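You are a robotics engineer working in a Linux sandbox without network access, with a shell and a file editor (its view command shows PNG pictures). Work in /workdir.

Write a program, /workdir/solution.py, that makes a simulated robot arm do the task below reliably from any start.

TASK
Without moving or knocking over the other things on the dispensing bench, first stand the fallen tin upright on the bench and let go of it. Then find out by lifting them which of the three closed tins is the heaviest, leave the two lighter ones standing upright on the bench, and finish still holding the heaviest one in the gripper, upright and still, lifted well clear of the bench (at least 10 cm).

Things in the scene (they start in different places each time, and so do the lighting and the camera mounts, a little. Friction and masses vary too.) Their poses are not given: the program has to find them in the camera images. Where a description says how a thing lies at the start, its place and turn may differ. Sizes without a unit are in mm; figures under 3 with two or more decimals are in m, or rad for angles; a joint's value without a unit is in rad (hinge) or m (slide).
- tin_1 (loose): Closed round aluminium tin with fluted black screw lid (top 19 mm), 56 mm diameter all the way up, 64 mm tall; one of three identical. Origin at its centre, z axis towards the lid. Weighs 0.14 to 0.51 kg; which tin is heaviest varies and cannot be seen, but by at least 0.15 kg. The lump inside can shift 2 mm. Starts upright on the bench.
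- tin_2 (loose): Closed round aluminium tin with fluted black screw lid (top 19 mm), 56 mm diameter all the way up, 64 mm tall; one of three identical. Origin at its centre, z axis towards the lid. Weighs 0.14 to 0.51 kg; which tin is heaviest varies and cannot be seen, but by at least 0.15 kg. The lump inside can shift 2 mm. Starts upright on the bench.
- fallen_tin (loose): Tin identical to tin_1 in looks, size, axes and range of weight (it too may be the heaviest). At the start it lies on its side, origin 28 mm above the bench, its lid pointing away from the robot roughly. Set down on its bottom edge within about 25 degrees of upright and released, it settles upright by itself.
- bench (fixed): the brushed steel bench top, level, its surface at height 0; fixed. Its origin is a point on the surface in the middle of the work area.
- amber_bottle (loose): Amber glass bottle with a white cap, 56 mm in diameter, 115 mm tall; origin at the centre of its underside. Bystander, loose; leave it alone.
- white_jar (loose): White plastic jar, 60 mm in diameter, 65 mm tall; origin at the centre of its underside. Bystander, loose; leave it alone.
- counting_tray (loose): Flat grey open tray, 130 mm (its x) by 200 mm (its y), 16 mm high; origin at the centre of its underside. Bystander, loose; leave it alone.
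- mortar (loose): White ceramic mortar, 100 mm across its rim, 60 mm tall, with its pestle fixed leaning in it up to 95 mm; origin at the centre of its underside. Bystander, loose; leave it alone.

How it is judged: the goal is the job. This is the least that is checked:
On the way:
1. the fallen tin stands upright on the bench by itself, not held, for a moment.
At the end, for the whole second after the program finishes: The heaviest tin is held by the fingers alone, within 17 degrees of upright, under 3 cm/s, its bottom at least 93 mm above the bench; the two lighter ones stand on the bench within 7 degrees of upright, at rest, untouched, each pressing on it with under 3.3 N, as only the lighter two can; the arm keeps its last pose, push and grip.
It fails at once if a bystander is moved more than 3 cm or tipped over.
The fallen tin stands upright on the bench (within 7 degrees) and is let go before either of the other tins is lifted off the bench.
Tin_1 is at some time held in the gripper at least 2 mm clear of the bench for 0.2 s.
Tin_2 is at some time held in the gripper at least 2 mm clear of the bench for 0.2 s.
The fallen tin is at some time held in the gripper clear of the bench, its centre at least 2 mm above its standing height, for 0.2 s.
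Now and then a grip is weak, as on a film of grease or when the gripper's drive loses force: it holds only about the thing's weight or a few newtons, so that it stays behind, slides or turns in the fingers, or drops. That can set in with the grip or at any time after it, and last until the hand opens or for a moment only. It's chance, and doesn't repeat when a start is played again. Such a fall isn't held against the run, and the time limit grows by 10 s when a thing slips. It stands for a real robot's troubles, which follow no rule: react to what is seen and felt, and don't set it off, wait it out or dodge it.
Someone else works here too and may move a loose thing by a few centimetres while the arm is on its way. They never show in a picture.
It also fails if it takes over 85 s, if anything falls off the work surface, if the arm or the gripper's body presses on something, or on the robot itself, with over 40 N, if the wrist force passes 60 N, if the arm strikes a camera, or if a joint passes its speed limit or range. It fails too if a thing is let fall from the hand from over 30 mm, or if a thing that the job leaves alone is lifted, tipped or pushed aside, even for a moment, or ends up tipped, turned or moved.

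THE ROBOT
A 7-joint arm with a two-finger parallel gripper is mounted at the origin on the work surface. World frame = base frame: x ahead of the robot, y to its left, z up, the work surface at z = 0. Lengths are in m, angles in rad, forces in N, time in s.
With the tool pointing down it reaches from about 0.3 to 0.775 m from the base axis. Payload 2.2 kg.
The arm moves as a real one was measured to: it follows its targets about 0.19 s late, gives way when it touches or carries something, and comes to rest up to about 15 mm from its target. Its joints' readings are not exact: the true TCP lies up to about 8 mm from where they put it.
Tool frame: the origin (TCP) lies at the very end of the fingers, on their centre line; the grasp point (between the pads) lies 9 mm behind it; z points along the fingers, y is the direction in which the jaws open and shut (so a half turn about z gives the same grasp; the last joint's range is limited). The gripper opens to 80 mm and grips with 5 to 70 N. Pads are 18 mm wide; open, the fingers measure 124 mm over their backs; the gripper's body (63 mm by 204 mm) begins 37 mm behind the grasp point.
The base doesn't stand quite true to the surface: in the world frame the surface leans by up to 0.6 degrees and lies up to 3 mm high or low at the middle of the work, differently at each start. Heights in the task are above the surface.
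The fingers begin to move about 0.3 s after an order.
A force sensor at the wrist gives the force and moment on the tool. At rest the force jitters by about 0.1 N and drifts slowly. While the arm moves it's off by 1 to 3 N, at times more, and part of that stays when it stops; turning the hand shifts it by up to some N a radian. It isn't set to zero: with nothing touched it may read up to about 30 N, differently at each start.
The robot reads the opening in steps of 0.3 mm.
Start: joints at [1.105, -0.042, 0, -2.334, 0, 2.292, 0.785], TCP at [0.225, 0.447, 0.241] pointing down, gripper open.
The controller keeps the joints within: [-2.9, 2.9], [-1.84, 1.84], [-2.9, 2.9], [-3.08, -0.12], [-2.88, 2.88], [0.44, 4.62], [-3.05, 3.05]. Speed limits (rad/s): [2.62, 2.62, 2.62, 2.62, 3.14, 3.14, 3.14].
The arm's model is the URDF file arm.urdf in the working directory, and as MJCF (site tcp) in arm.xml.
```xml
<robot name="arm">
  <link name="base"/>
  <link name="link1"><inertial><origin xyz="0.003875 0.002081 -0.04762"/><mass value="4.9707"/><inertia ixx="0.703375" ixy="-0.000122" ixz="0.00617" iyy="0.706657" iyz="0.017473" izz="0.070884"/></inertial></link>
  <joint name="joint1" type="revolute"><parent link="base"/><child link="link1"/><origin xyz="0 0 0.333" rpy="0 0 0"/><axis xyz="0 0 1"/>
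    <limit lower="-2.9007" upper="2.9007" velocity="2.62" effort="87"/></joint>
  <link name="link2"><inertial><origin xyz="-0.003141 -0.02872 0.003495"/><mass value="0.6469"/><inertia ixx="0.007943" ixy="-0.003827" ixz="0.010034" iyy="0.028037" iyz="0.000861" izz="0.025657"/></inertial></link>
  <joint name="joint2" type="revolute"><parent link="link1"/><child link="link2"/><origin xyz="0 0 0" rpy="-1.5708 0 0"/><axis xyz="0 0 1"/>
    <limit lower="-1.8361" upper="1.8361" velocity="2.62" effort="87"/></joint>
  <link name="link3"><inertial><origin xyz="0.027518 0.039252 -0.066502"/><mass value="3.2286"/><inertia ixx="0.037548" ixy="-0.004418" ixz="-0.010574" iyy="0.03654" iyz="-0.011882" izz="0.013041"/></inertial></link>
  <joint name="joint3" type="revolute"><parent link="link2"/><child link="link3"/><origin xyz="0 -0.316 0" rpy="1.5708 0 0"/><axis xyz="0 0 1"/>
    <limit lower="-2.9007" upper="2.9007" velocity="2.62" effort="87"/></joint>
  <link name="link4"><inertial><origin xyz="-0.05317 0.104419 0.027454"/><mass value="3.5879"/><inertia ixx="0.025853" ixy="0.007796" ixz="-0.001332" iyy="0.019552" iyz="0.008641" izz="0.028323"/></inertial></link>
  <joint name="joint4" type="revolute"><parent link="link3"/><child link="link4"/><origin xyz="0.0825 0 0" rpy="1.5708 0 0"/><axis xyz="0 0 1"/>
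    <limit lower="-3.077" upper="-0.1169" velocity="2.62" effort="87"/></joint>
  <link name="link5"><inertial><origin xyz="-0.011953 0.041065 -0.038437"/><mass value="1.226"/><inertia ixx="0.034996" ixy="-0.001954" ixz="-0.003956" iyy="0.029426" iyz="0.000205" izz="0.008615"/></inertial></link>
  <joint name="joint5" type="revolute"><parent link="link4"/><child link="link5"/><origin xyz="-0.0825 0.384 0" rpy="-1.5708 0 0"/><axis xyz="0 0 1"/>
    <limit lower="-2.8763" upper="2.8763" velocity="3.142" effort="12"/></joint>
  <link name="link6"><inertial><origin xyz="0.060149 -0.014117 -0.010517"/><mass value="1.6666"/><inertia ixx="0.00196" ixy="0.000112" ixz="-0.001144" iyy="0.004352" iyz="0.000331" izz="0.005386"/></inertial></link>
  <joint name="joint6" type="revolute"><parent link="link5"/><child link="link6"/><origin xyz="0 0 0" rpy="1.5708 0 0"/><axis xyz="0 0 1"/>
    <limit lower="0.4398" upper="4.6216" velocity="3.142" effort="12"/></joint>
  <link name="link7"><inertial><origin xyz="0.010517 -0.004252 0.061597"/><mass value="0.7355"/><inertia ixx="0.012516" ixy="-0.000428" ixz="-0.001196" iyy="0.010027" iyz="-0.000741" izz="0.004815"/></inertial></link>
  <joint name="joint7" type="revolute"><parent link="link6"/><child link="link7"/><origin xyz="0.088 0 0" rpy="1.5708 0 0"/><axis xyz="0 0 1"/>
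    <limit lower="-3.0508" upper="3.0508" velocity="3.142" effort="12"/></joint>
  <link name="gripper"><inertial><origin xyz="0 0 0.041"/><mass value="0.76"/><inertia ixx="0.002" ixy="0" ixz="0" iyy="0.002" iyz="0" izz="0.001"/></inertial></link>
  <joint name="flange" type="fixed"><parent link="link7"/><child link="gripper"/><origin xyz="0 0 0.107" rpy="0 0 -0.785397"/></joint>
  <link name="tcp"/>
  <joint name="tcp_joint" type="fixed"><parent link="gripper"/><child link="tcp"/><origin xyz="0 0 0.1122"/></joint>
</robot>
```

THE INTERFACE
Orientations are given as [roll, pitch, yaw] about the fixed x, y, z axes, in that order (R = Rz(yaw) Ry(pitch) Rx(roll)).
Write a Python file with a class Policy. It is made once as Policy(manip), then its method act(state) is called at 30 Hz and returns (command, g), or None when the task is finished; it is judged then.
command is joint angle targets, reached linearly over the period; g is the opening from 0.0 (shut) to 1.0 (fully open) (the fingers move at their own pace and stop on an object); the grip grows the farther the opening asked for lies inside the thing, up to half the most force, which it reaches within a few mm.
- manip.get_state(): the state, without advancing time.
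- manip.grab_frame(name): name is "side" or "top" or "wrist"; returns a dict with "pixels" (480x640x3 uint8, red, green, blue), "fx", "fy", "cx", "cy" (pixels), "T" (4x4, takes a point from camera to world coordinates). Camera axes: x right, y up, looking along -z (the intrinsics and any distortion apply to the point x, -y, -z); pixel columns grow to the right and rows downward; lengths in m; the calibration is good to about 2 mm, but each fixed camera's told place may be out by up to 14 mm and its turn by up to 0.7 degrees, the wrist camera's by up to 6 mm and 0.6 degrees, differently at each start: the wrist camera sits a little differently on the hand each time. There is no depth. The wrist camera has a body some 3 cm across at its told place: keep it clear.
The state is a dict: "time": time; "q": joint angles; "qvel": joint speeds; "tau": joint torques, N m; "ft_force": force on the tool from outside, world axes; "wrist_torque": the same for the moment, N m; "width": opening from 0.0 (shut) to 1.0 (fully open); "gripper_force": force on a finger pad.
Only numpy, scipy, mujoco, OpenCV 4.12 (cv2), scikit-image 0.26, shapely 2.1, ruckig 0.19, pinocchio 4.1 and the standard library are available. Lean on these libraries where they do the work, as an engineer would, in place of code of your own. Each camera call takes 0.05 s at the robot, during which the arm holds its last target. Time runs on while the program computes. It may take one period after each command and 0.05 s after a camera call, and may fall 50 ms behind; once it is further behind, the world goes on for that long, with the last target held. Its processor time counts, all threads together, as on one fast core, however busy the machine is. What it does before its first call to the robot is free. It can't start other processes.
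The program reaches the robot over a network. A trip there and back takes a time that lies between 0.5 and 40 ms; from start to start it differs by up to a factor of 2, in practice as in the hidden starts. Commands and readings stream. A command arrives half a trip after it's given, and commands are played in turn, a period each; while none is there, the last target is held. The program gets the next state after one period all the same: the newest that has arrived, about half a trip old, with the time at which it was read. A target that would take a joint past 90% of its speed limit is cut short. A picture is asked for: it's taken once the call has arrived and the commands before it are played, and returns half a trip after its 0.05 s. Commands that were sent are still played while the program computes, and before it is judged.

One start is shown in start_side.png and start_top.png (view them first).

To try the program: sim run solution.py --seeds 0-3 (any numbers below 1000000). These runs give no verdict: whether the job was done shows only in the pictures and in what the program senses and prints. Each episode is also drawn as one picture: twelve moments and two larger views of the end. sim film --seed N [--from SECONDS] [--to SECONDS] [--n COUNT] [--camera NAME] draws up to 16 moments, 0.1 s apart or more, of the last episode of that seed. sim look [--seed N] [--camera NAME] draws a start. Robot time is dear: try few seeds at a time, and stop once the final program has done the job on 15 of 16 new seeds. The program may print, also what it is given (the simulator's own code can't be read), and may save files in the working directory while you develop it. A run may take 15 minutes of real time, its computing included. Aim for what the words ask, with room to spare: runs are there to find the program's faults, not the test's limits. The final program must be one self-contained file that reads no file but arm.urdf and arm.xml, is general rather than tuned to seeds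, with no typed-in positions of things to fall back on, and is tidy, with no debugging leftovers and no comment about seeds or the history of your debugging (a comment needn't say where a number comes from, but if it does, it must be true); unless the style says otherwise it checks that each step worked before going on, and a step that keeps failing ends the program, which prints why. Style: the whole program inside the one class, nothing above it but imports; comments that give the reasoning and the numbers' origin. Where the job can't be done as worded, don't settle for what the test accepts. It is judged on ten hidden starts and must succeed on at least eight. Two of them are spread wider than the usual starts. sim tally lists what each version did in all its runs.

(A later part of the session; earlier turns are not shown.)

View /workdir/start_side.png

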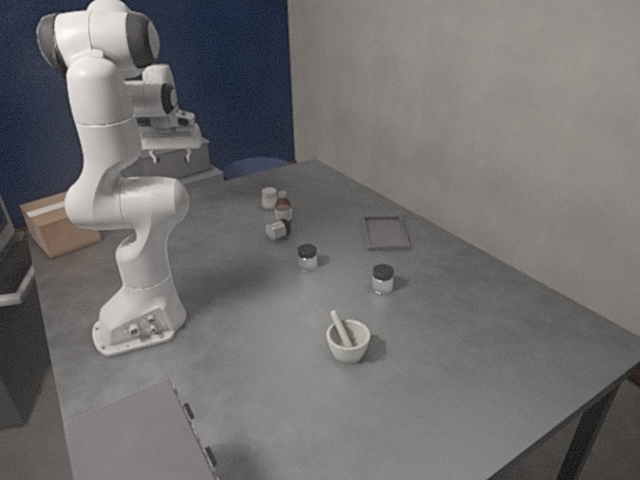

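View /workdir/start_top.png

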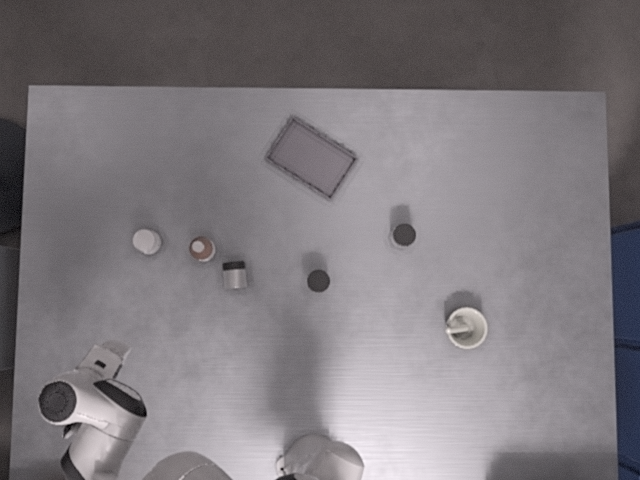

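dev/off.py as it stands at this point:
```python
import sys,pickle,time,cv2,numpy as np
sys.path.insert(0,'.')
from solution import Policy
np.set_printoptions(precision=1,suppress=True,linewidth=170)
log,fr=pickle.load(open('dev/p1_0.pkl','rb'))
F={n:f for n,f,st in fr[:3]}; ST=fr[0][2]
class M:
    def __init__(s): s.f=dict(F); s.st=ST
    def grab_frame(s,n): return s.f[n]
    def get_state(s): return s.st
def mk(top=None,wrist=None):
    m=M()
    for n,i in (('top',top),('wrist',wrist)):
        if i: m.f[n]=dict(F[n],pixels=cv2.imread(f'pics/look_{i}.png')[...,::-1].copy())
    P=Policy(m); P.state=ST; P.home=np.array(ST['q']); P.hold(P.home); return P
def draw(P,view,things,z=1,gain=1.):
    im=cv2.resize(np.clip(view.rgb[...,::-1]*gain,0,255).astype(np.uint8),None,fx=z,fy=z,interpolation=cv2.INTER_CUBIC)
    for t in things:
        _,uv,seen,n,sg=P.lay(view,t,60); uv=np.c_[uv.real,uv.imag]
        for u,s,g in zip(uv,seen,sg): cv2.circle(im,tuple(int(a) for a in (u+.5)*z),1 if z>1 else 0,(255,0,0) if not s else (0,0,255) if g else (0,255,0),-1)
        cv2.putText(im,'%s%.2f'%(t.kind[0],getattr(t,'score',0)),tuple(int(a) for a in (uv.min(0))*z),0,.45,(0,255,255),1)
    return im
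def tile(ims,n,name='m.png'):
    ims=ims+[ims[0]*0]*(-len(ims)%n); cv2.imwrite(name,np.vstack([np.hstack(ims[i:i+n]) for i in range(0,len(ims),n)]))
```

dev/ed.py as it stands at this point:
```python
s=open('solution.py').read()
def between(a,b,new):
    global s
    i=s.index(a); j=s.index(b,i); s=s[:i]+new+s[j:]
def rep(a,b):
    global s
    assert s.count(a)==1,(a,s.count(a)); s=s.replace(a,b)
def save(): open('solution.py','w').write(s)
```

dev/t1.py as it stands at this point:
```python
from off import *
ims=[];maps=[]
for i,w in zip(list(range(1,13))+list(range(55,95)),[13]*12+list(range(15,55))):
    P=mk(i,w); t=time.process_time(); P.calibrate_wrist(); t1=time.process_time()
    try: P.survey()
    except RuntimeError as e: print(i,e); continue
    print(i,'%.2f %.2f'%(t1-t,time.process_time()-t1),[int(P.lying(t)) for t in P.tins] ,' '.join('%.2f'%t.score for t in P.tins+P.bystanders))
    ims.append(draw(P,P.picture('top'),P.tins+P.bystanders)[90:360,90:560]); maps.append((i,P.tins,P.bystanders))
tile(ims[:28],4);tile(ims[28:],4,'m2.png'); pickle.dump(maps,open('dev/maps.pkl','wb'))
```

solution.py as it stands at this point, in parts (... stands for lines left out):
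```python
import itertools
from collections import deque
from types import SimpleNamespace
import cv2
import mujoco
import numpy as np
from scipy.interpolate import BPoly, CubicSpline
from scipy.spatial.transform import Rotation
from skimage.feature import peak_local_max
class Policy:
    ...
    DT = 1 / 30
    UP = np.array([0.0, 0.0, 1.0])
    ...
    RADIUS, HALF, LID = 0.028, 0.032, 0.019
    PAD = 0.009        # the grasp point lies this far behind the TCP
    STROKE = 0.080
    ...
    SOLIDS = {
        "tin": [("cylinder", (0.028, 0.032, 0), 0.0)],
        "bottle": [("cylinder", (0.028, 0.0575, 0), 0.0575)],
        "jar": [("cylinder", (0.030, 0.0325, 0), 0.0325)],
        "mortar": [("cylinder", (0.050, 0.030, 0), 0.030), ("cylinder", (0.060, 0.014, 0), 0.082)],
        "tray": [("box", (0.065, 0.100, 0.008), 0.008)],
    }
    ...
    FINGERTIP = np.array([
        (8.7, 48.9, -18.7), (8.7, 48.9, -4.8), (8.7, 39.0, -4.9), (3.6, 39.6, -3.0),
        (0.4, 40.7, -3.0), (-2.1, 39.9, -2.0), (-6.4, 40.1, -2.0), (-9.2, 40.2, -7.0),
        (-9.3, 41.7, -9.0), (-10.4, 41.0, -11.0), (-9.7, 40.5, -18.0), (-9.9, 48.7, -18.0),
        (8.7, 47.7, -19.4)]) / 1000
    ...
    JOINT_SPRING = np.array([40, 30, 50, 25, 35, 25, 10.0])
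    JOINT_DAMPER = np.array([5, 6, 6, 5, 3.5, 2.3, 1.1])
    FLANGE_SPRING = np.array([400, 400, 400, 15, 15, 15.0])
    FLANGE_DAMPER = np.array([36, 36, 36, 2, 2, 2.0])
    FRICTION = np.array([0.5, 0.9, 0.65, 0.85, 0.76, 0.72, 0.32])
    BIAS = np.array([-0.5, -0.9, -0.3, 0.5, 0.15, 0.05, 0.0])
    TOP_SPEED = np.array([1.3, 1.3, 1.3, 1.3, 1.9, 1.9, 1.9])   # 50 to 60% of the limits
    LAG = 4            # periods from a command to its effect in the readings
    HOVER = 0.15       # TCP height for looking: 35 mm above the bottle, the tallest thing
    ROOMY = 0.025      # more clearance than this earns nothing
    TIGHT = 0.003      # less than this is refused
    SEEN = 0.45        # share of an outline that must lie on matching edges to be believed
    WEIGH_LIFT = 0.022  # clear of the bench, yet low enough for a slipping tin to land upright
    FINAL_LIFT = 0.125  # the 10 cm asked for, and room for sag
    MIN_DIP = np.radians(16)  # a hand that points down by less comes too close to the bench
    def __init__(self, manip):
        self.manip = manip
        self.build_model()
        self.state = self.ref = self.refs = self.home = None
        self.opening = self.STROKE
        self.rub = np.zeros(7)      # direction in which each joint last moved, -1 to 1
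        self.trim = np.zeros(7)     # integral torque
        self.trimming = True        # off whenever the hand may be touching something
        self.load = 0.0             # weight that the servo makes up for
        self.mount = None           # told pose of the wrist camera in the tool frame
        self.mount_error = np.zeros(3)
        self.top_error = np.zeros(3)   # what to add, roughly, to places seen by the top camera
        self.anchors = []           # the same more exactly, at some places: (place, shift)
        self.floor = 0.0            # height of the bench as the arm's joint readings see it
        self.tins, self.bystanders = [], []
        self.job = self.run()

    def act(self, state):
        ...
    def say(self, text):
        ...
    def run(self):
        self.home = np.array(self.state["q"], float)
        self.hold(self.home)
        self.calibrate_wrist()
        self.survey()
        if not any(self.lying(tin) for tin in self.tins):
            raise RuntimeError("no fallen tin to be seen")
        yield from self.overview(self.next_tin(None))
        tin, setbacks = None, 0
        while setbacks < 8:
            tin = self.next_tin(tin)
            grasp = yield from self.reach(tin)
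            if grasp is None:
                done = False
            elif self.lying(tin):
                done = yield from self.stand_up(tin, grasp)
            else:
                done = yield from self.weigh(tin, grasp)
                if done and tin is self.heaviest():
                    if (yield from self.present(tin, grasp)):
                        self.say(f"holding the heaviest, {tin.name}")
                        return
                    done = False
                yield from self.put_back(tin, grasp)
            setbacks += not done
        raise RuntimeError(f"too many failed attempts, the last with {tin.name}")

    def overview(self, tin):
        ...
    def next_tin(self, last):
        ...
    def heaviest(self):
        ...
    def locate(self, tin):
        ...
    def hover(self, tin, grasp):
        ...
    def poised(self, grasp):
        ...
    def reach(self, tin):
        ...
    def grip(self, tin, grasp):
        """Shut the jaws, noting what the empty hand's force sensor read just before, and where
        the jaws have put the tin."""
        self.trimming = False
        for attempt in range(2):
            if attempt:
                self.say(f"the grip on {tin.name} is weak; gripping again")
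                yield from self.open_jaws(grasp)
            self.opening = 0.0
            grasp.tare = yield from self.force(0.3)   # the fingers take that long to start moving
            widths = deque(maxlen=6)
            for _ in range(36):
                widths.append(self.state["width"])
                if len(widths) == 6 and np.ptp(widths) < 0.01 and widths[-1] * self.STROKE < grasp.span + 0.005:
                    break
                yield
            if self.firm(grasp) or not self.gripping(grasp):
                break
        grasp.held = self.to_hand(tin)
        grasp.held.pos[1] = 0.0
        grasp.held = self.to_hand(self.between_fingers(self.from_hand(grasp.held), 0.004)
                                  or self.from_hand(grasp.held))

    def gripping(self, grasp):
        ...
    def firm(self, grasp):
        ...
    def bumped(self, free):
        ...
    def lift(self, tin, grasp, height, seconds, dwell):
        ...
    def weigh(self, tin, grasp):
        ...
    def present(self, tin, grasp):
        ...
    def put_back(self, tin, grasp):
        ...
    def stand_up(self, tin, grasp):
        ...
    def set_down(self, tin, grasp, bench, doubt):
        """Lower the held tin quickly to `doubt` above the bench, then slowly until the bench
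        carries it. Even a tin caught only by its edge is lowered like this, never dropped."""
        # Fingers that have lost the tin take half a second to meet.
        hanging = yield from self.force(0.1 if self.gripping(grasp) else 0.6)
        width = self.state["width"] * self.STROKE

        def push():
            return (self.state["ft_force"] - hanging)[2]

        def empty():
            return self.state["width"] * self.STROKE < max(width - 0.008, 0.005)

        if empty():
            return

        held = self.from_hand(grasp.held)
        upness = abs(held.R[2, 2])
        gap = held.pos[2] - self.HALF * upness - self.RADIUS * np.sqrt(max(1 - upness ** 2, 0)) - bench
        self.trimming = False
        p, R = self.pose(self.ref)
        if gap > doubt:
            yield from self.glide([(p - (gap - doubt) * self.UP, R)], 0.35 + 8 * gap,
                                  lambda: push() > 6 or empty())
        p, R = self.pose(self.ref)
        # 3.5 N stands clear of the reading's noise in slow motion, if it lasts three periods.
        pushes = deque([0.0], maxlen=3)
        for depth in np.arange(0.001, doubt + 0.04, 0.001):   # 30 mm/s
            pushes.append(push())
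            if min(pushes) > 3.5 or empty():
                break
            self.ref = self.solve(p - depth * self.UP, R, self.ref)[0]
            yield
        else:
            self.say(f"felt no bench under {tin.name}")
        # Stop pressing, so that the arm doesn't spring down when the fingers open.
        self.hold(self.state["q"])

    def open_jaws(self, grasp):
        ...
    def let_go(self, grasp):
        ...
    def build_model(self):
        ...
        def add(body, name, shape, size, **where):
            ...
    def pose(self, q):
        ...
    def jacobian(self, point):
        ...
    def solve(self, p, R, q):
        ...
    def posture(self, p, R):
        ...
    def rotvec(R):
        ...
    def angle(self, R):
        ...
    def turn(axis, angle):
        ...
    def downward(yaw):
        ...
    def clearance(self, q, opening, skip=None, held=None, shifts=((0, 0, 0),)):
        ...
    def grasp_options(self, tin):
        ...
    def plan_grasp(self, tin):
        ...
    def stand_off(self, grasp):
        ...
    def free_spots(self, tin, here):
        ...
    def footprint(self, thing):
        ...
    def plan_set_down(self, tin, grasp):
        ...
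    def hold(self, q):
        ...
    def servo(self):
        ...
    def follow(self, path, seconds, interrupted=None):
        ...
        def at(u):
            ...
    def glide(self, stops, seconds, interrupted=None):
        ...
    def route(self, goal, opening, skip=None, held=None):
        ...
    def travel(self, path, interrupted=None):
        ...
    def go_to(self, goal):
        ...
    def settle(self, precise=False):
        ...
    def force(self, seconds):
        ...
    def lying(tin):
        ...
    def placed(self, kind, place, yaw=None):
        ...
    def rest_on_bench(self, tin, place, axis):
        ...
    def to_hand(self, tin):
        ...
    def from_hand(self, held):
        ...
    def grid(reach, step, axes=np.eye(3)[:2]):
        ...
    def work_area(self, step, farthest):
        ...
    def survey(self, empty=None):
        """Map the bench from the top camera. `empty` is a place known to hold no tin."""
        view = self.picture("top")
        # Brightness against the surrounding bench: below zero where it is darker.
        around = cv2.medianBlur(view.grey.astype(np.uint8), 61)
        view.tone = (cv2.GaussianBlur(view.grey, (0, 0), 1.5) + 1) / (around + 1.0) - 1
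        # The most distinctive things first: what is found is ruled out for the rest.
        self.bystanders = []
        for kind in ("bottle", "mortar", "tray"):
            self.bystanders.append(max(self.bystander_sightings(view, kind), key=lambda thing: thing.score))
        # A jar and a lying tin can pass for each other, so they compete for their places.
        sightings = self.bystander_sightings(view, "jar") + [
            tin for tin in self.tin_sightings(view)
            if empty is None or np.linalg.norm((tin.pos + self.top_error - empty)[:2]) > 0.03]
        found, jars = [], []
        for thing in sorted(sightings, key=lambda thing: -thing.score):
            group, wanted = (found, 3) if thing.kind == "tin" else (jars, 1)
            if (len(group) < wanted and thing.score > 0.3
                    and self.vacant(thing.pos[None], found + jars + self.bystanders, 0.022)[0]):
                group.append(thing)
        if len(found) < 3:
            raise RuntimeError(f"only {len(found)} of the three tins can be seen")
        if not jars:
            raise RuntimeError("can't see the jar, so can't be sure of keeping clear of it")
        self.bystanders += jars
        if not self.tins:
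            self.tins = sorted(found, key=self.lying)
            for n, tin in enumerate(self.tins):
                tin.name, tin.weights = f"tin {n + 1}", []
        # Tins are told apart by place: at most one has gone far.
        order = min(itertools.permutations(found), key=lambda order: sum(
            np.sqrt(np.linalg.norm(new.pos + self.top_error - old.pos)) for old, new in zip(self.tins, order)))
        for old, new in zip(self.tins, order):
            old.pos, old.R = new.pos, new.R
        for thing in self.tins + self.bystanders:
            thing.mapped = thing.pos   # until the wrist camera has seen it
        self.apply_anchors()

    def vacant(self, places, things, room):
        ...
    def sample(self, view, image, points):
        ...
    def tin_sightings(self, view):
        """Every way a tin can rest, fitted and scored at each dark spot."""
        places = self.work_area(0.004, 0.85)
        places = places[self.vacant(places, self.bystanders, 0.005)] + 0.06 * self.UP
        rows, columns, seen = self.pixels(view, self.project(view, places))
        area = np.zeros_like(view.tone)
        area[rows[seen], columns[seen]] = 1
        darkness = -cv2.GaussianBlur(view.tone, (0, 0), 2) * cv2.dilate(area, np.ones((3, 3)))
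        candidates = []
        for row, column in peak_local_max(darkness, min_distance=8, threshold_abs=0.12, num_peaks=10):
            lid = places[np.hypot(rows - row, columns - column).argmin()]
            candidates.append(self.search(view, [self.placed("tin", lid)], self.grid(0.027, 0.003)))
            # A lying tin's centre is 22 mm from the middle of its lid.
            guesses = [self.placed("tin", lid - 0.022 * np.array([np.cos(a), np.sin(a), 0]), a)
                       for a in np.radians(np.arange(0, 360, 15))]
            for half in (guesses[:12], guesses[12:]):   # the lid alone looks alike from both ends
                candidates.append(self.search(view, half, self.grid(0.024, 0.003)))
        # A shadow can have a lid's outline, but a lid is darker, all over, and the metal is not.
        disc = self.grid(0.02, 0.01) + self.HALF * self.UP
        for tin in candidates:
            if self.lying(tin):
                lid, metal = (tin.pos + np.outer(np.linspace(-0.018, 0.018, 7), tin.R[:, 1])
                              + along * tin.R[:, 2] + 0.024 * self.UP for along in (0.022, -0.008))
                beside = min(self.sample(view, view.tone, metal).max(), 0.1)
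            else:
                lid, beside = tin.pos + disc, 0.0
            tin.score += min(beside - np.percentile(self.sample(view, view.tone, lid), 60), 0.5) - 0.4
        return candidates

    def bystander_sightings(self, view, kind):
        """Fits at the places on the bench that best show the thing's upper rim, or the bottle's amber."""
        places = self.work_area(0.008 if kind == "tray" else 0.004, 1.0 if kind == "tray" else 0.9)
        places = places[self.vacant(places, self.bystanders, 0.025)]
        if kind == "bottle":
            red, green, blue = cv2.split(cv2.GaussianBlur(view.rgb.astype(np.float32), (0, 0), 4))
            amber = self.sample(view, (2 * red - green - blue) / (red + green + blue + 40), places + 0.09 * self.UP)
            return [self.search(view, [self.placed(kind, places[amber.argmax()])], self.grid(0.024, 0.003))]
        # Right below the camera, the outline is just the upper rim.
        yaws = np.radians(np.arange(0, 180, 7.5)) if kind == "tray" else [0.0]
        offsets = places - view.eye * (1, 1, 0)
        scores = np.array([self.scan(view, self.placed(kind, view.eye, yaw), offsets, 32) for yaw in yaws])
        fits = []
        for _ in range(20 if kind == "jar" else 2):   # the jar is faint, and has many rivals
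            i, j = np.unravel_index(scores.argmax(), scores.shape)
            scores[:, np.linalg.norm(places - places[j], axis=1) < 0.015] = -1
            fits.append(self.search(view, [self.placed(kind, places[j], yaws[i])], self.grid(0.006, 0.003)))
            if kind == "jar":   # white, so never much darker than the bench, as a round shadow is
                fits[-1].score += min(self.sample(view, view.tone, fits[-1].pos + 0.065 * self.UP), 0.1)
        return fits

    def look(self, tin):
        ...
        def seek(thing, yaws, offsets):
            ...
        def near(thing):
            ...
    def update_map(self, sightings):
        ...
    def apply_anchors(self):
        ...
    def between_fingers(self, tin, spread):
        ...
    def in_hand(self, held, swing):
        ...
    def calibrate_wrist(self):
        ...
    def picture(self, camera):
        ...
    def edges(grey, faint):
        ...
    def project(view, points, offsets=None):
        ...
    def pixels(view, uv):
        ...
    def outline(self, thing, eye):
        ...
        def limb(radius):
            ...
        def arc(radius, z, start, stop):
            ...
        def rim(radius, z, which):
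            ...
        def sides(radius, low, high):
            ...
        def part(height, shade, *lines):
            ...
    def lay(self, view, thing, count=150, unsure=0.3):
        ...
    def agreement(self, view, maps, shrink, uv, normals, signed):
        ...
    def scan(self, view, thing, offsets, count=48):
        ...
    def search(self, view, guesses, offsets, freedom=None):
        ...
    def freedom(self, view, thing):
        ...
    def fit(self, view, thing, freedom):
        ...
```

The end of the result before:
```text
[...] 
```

```bash
cd /workdir; for s in $(seq 100 159); do sim look --seed $s --camera top; done | sed -n '1p;$p'
cat > dev/t6.py <<'E'
from off import *
ims=[]
for i in map(int,sys.argv[1:]):
    P=mk(i,13);P.calibrate_wrist(); c=[]; o=P.tin_sightings
    def f(v): r=o(v); c.extend(r); return r
    P.tin_sightings=f; P.survey(); v=P.picture('top'); c.sort(key=lambda t:-t.score)
    print(i,[(int(P.lying(t)),(t.pos[:2]*1e3).round(0).tolist(),round(float(t.score),2)) for t in c[:8]])
    ims.append(draw(P,v,P.tins+P.bystanders,2,1.2)[200:700,200:1100])
tile(ims,2)
E
python dev/t6.py 65 75 80 56
```

View /workdir/m.png

```text
picture: /workdir/pics/look_99.png
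picture: /workdir/pics/look_158.png
65 [(0, [464.0, -85.0], 1.06), (0, [509.0, 96.0], 1.04), (1, [526.0, -259.0], 0.82), (1, [660.0, -115.0], 0.63), (0, [593.0, 402.0], 0.63), (1, [503.0, -260.0], 0.62), (1, [567.0, -279.0], 0.53), (1, [736.0, -239.0], 0.52)]
75 [(0, [584.0, 98.0], 1.0), (0, [433.0, 209.0], 0.93), (1, [593.0, -72.0], 0.86), (1, [593.0, -72.0], 0.86), (1, [638.0, -62.0], 0.71), (1, [637.0, -60.0], 0.7), (0, [523.0, 280.0], 0.67), (0, [584.0, 388.0], 0.61)]
80 [(0, [633.0, -210.0], 1.03), (0, [612.0, 71.0], 0.97), (1, [560.0, -45.0], 0.68), (0, [456.0, 320.0], 0.65), (1, [455.0, 300.0], 0.61), (1, [554.0, 418.0], 0.61), (1, [451.0, 360.0], 0.55), (0, [557.0, 383.0], 0.51)]
56 [(0, [430.0, -142.0], 1.06), (0, [565.0, 97.0], 1.02), (0, [395.0, 454.0], 0.82), (0, [393.0, 425.0], 0.75), (1, [649.0, 268.0], 0.73), (1, [651.0, 258.0], 0.67), (1, [708.0, -43.0], 0.5), (0, [613.0, 299.0], 0.48)]
```

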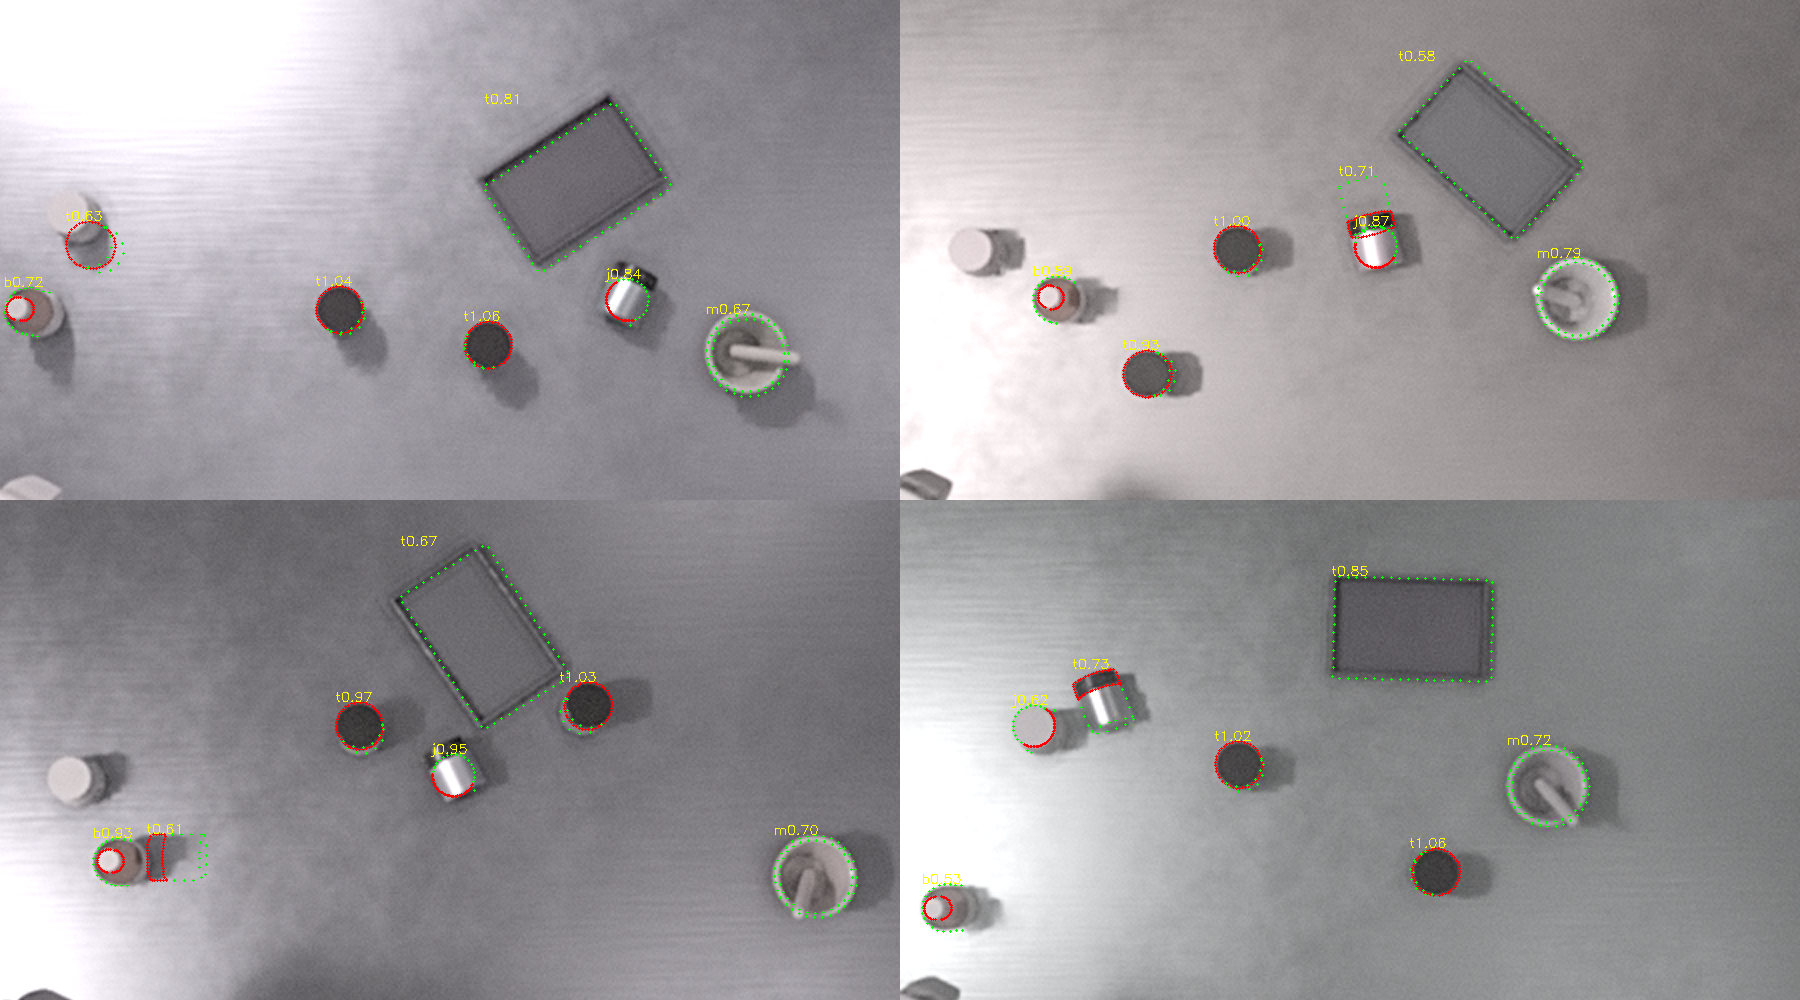

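```bash
cd /workdir; cat > dev/ed10.py <<'E'
from ed import *
between('''            if kind == "jar":   # white''','''        return fits''','''            if kind == "jar":
                # Its lid is white, unlike a round shadow, and evenly lit, unlike a tin's shiny side.
                lid = self.sample(view, view.tone, fits[-1].pos + self.grid(0.018, 0.006) + 0.065 * self.UP)
                fits[-1].score += min(lid.mean(), 0.1) - 3 * lid.std()
''')
rep('.max(), 0.1)','.max(), 0.2)')
rep('60), 0.5) - 0.4','60), 0.7) - 0.4')
between('''        found, jars = [], []''','''        if not self.tins:''','''        chosen = []
        for thing in sorted(sightings, key=lambda thing: -thing.score):
            alike = [other for other in chosen if other.kind == thing.kind]
            wanted = 3 if thing.kind == "tin" else 1
            if thing.kind == "tin" and not self.handled:   # two still stand and one lies
                alike = [other for other in alike if self.lying(other) == self.lying(thing)]
                wanted = 1 if self.lying(thing) else 2
            if (len(alike) < wanted and thing.score > 0.3
                    and self.vacant(thing.pos[None], chosen + self.bystanders, 0.022)[0]):
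                chosen.append(thing)
        found = [thing for thing in chosen if thing.kind == "tin"]
        if len(found) < 3:
            raise RuntimeError(f"only {len(found)} of the three tins can be seen")
        if len(chosen) < 4:
            raise RuntimeError("can't see the jar, so can't be sure of keeping clear of it")
        self.bystanders += [thing for thing in chosen if thing.kind == "jar"]
''')
rep('''        if not any(self.lying(tin) for tin in self.tins):
            raise RuntimeError("no fallen tin to be seen")
''','')
rep('''        self.job = self.run()''','''        self.handled = False        # whether any tin has been gripped yet
        self.job = self.run()''')
rep('''        self.trimming = False
        for attempt''','''        self.trimming, self.handled = False, True
        for attempt''')
save()
E
PYTHONPATH=dev python dev/ed10.py; cat > dev/t1.py <<'E'
from off import *
ims=[];maps=[];rows=[]
for i in list(range(1,13))+list(range(55,95))+list(range(99,159)):
    P=mk(i,13); P.calibrate_wrist(); c=[]; o=P.tin_sightings; o2=P.bystander_sightings; js=[]
    def f(v): r=o(v); c.extend(r); return r
    def f2(v,k):
        r=o2(v,k)
        if k=='jar': js.extend(r)
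        return r
    P.tin_sightings=f; P.bystander_sightings=f2
    try: P.survey()
    except RuntimeError as e: print(i,e); continue
    t=P.tins[2]; j=P.bystanders[3]
    riv=max([x.score for x in c if P.lying(x) and (np.linalg.norm(x.pos-t.pos)>.015) and P.vacant(x.pos[None],P.tins[:2]+P.bystanders[:3],.022)[0]]+[0])
    rj=max([x.score for x in js if np.linalg.norm(x.pos-j.pos)>.015]+[0])
    rows.append((min(t.score-riv,j.score-rj),i,t.score,riv,j.score,rj,*[b.score for b in P.bystanders[:3]],P.tins[1].score))
    im=draw(P,P.picture('top'),P.tins+P.bystanders)[90:360,90:560]; cv2.putText(im,str(i),(200,260),0,.6,(0,0,0),2); ims.append(im); maps.append((i,P.tins,P.bystanders))
R=np.array(rows); o=np.argsort(R[:,0]); np.set_printoptions(precision=2); print(R[o[:16]]); print(R.min(0))
pick=list(dict.fromkeys(list(o[:16])+[k for c in (2,4,6,7,8,9) for k in np.argsort(R[:,c])[:3]]))
tile([ims[k] for k in pick[:28]],4); pickle.dump(maps,open('dev/maps.pkl','wb'))
E
OMP_NUM_THREADS=1 python dev/t1.py
```

View /workdir/m.png

```text
[[  0.   109.     1.05   1.05   0.8    0.7    0.87   0.73   0.89   1.04]
 [  0.01 146.     1.02   1.02   0.81   0.3    0.8    0.74   0.92   1.06]
 [  0.01  55.     1.11   0.84   0.7    0.7    0.87   0.67   0.87   1.07]
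 [  0.01  73.     1.09   0.75   0.72   0.72   0.94   0.72   0.91   1.06]
 [  0.03  62.     1.05   0.69   0.75   0.72   0.76   0.7    0.84   1.03]
 [  0.03 108.     1.06   0.43   0.76   0.73   0.94   0.62   0.84   1.06]
 [  0.03  82.     1.05   0.83   0.69   0.67   0.88   0.68   0.93   1.08]
 [  0.03  88.     1.03   0.67   0.74   0.71   0.81   0.62   0.64   0.97]
 [  0.03   2.     0.98   0.94   0.92   0.56   0.82   0.67   0.75   1.05]
 [  0.04 100.     1.09   0.82   0.79   0.75   0.83   0.7    0.8    1.07]
 [  0.05 147.     1.09   0.72   0.75   0.7    0.79   0.64   0.91   1.01]
 [  0.05 149.     1.07   0.71   0.69   0.64   0.89   0.71   0.75   1.04]
 [  0.06 123.     1.06   0.62   0.75   0.69   0.83   0.71   0.84   1.02]
 [  0.07  80.     0.78   0.71   0.81   0.33   0.93   0.7    0.67   0.97]
 [  0.07 103.     1.14   1.01   0.8    0.73   0.79   0.61   0.81   1.18]
 [  0.08 139.     1.14   1.06   0.87   0.36   0.94   0.72   0.87   1.03]]
[0.   1.   0.78 0.07 0.57 0.   0.53 0.54 0.58 0.75]
```

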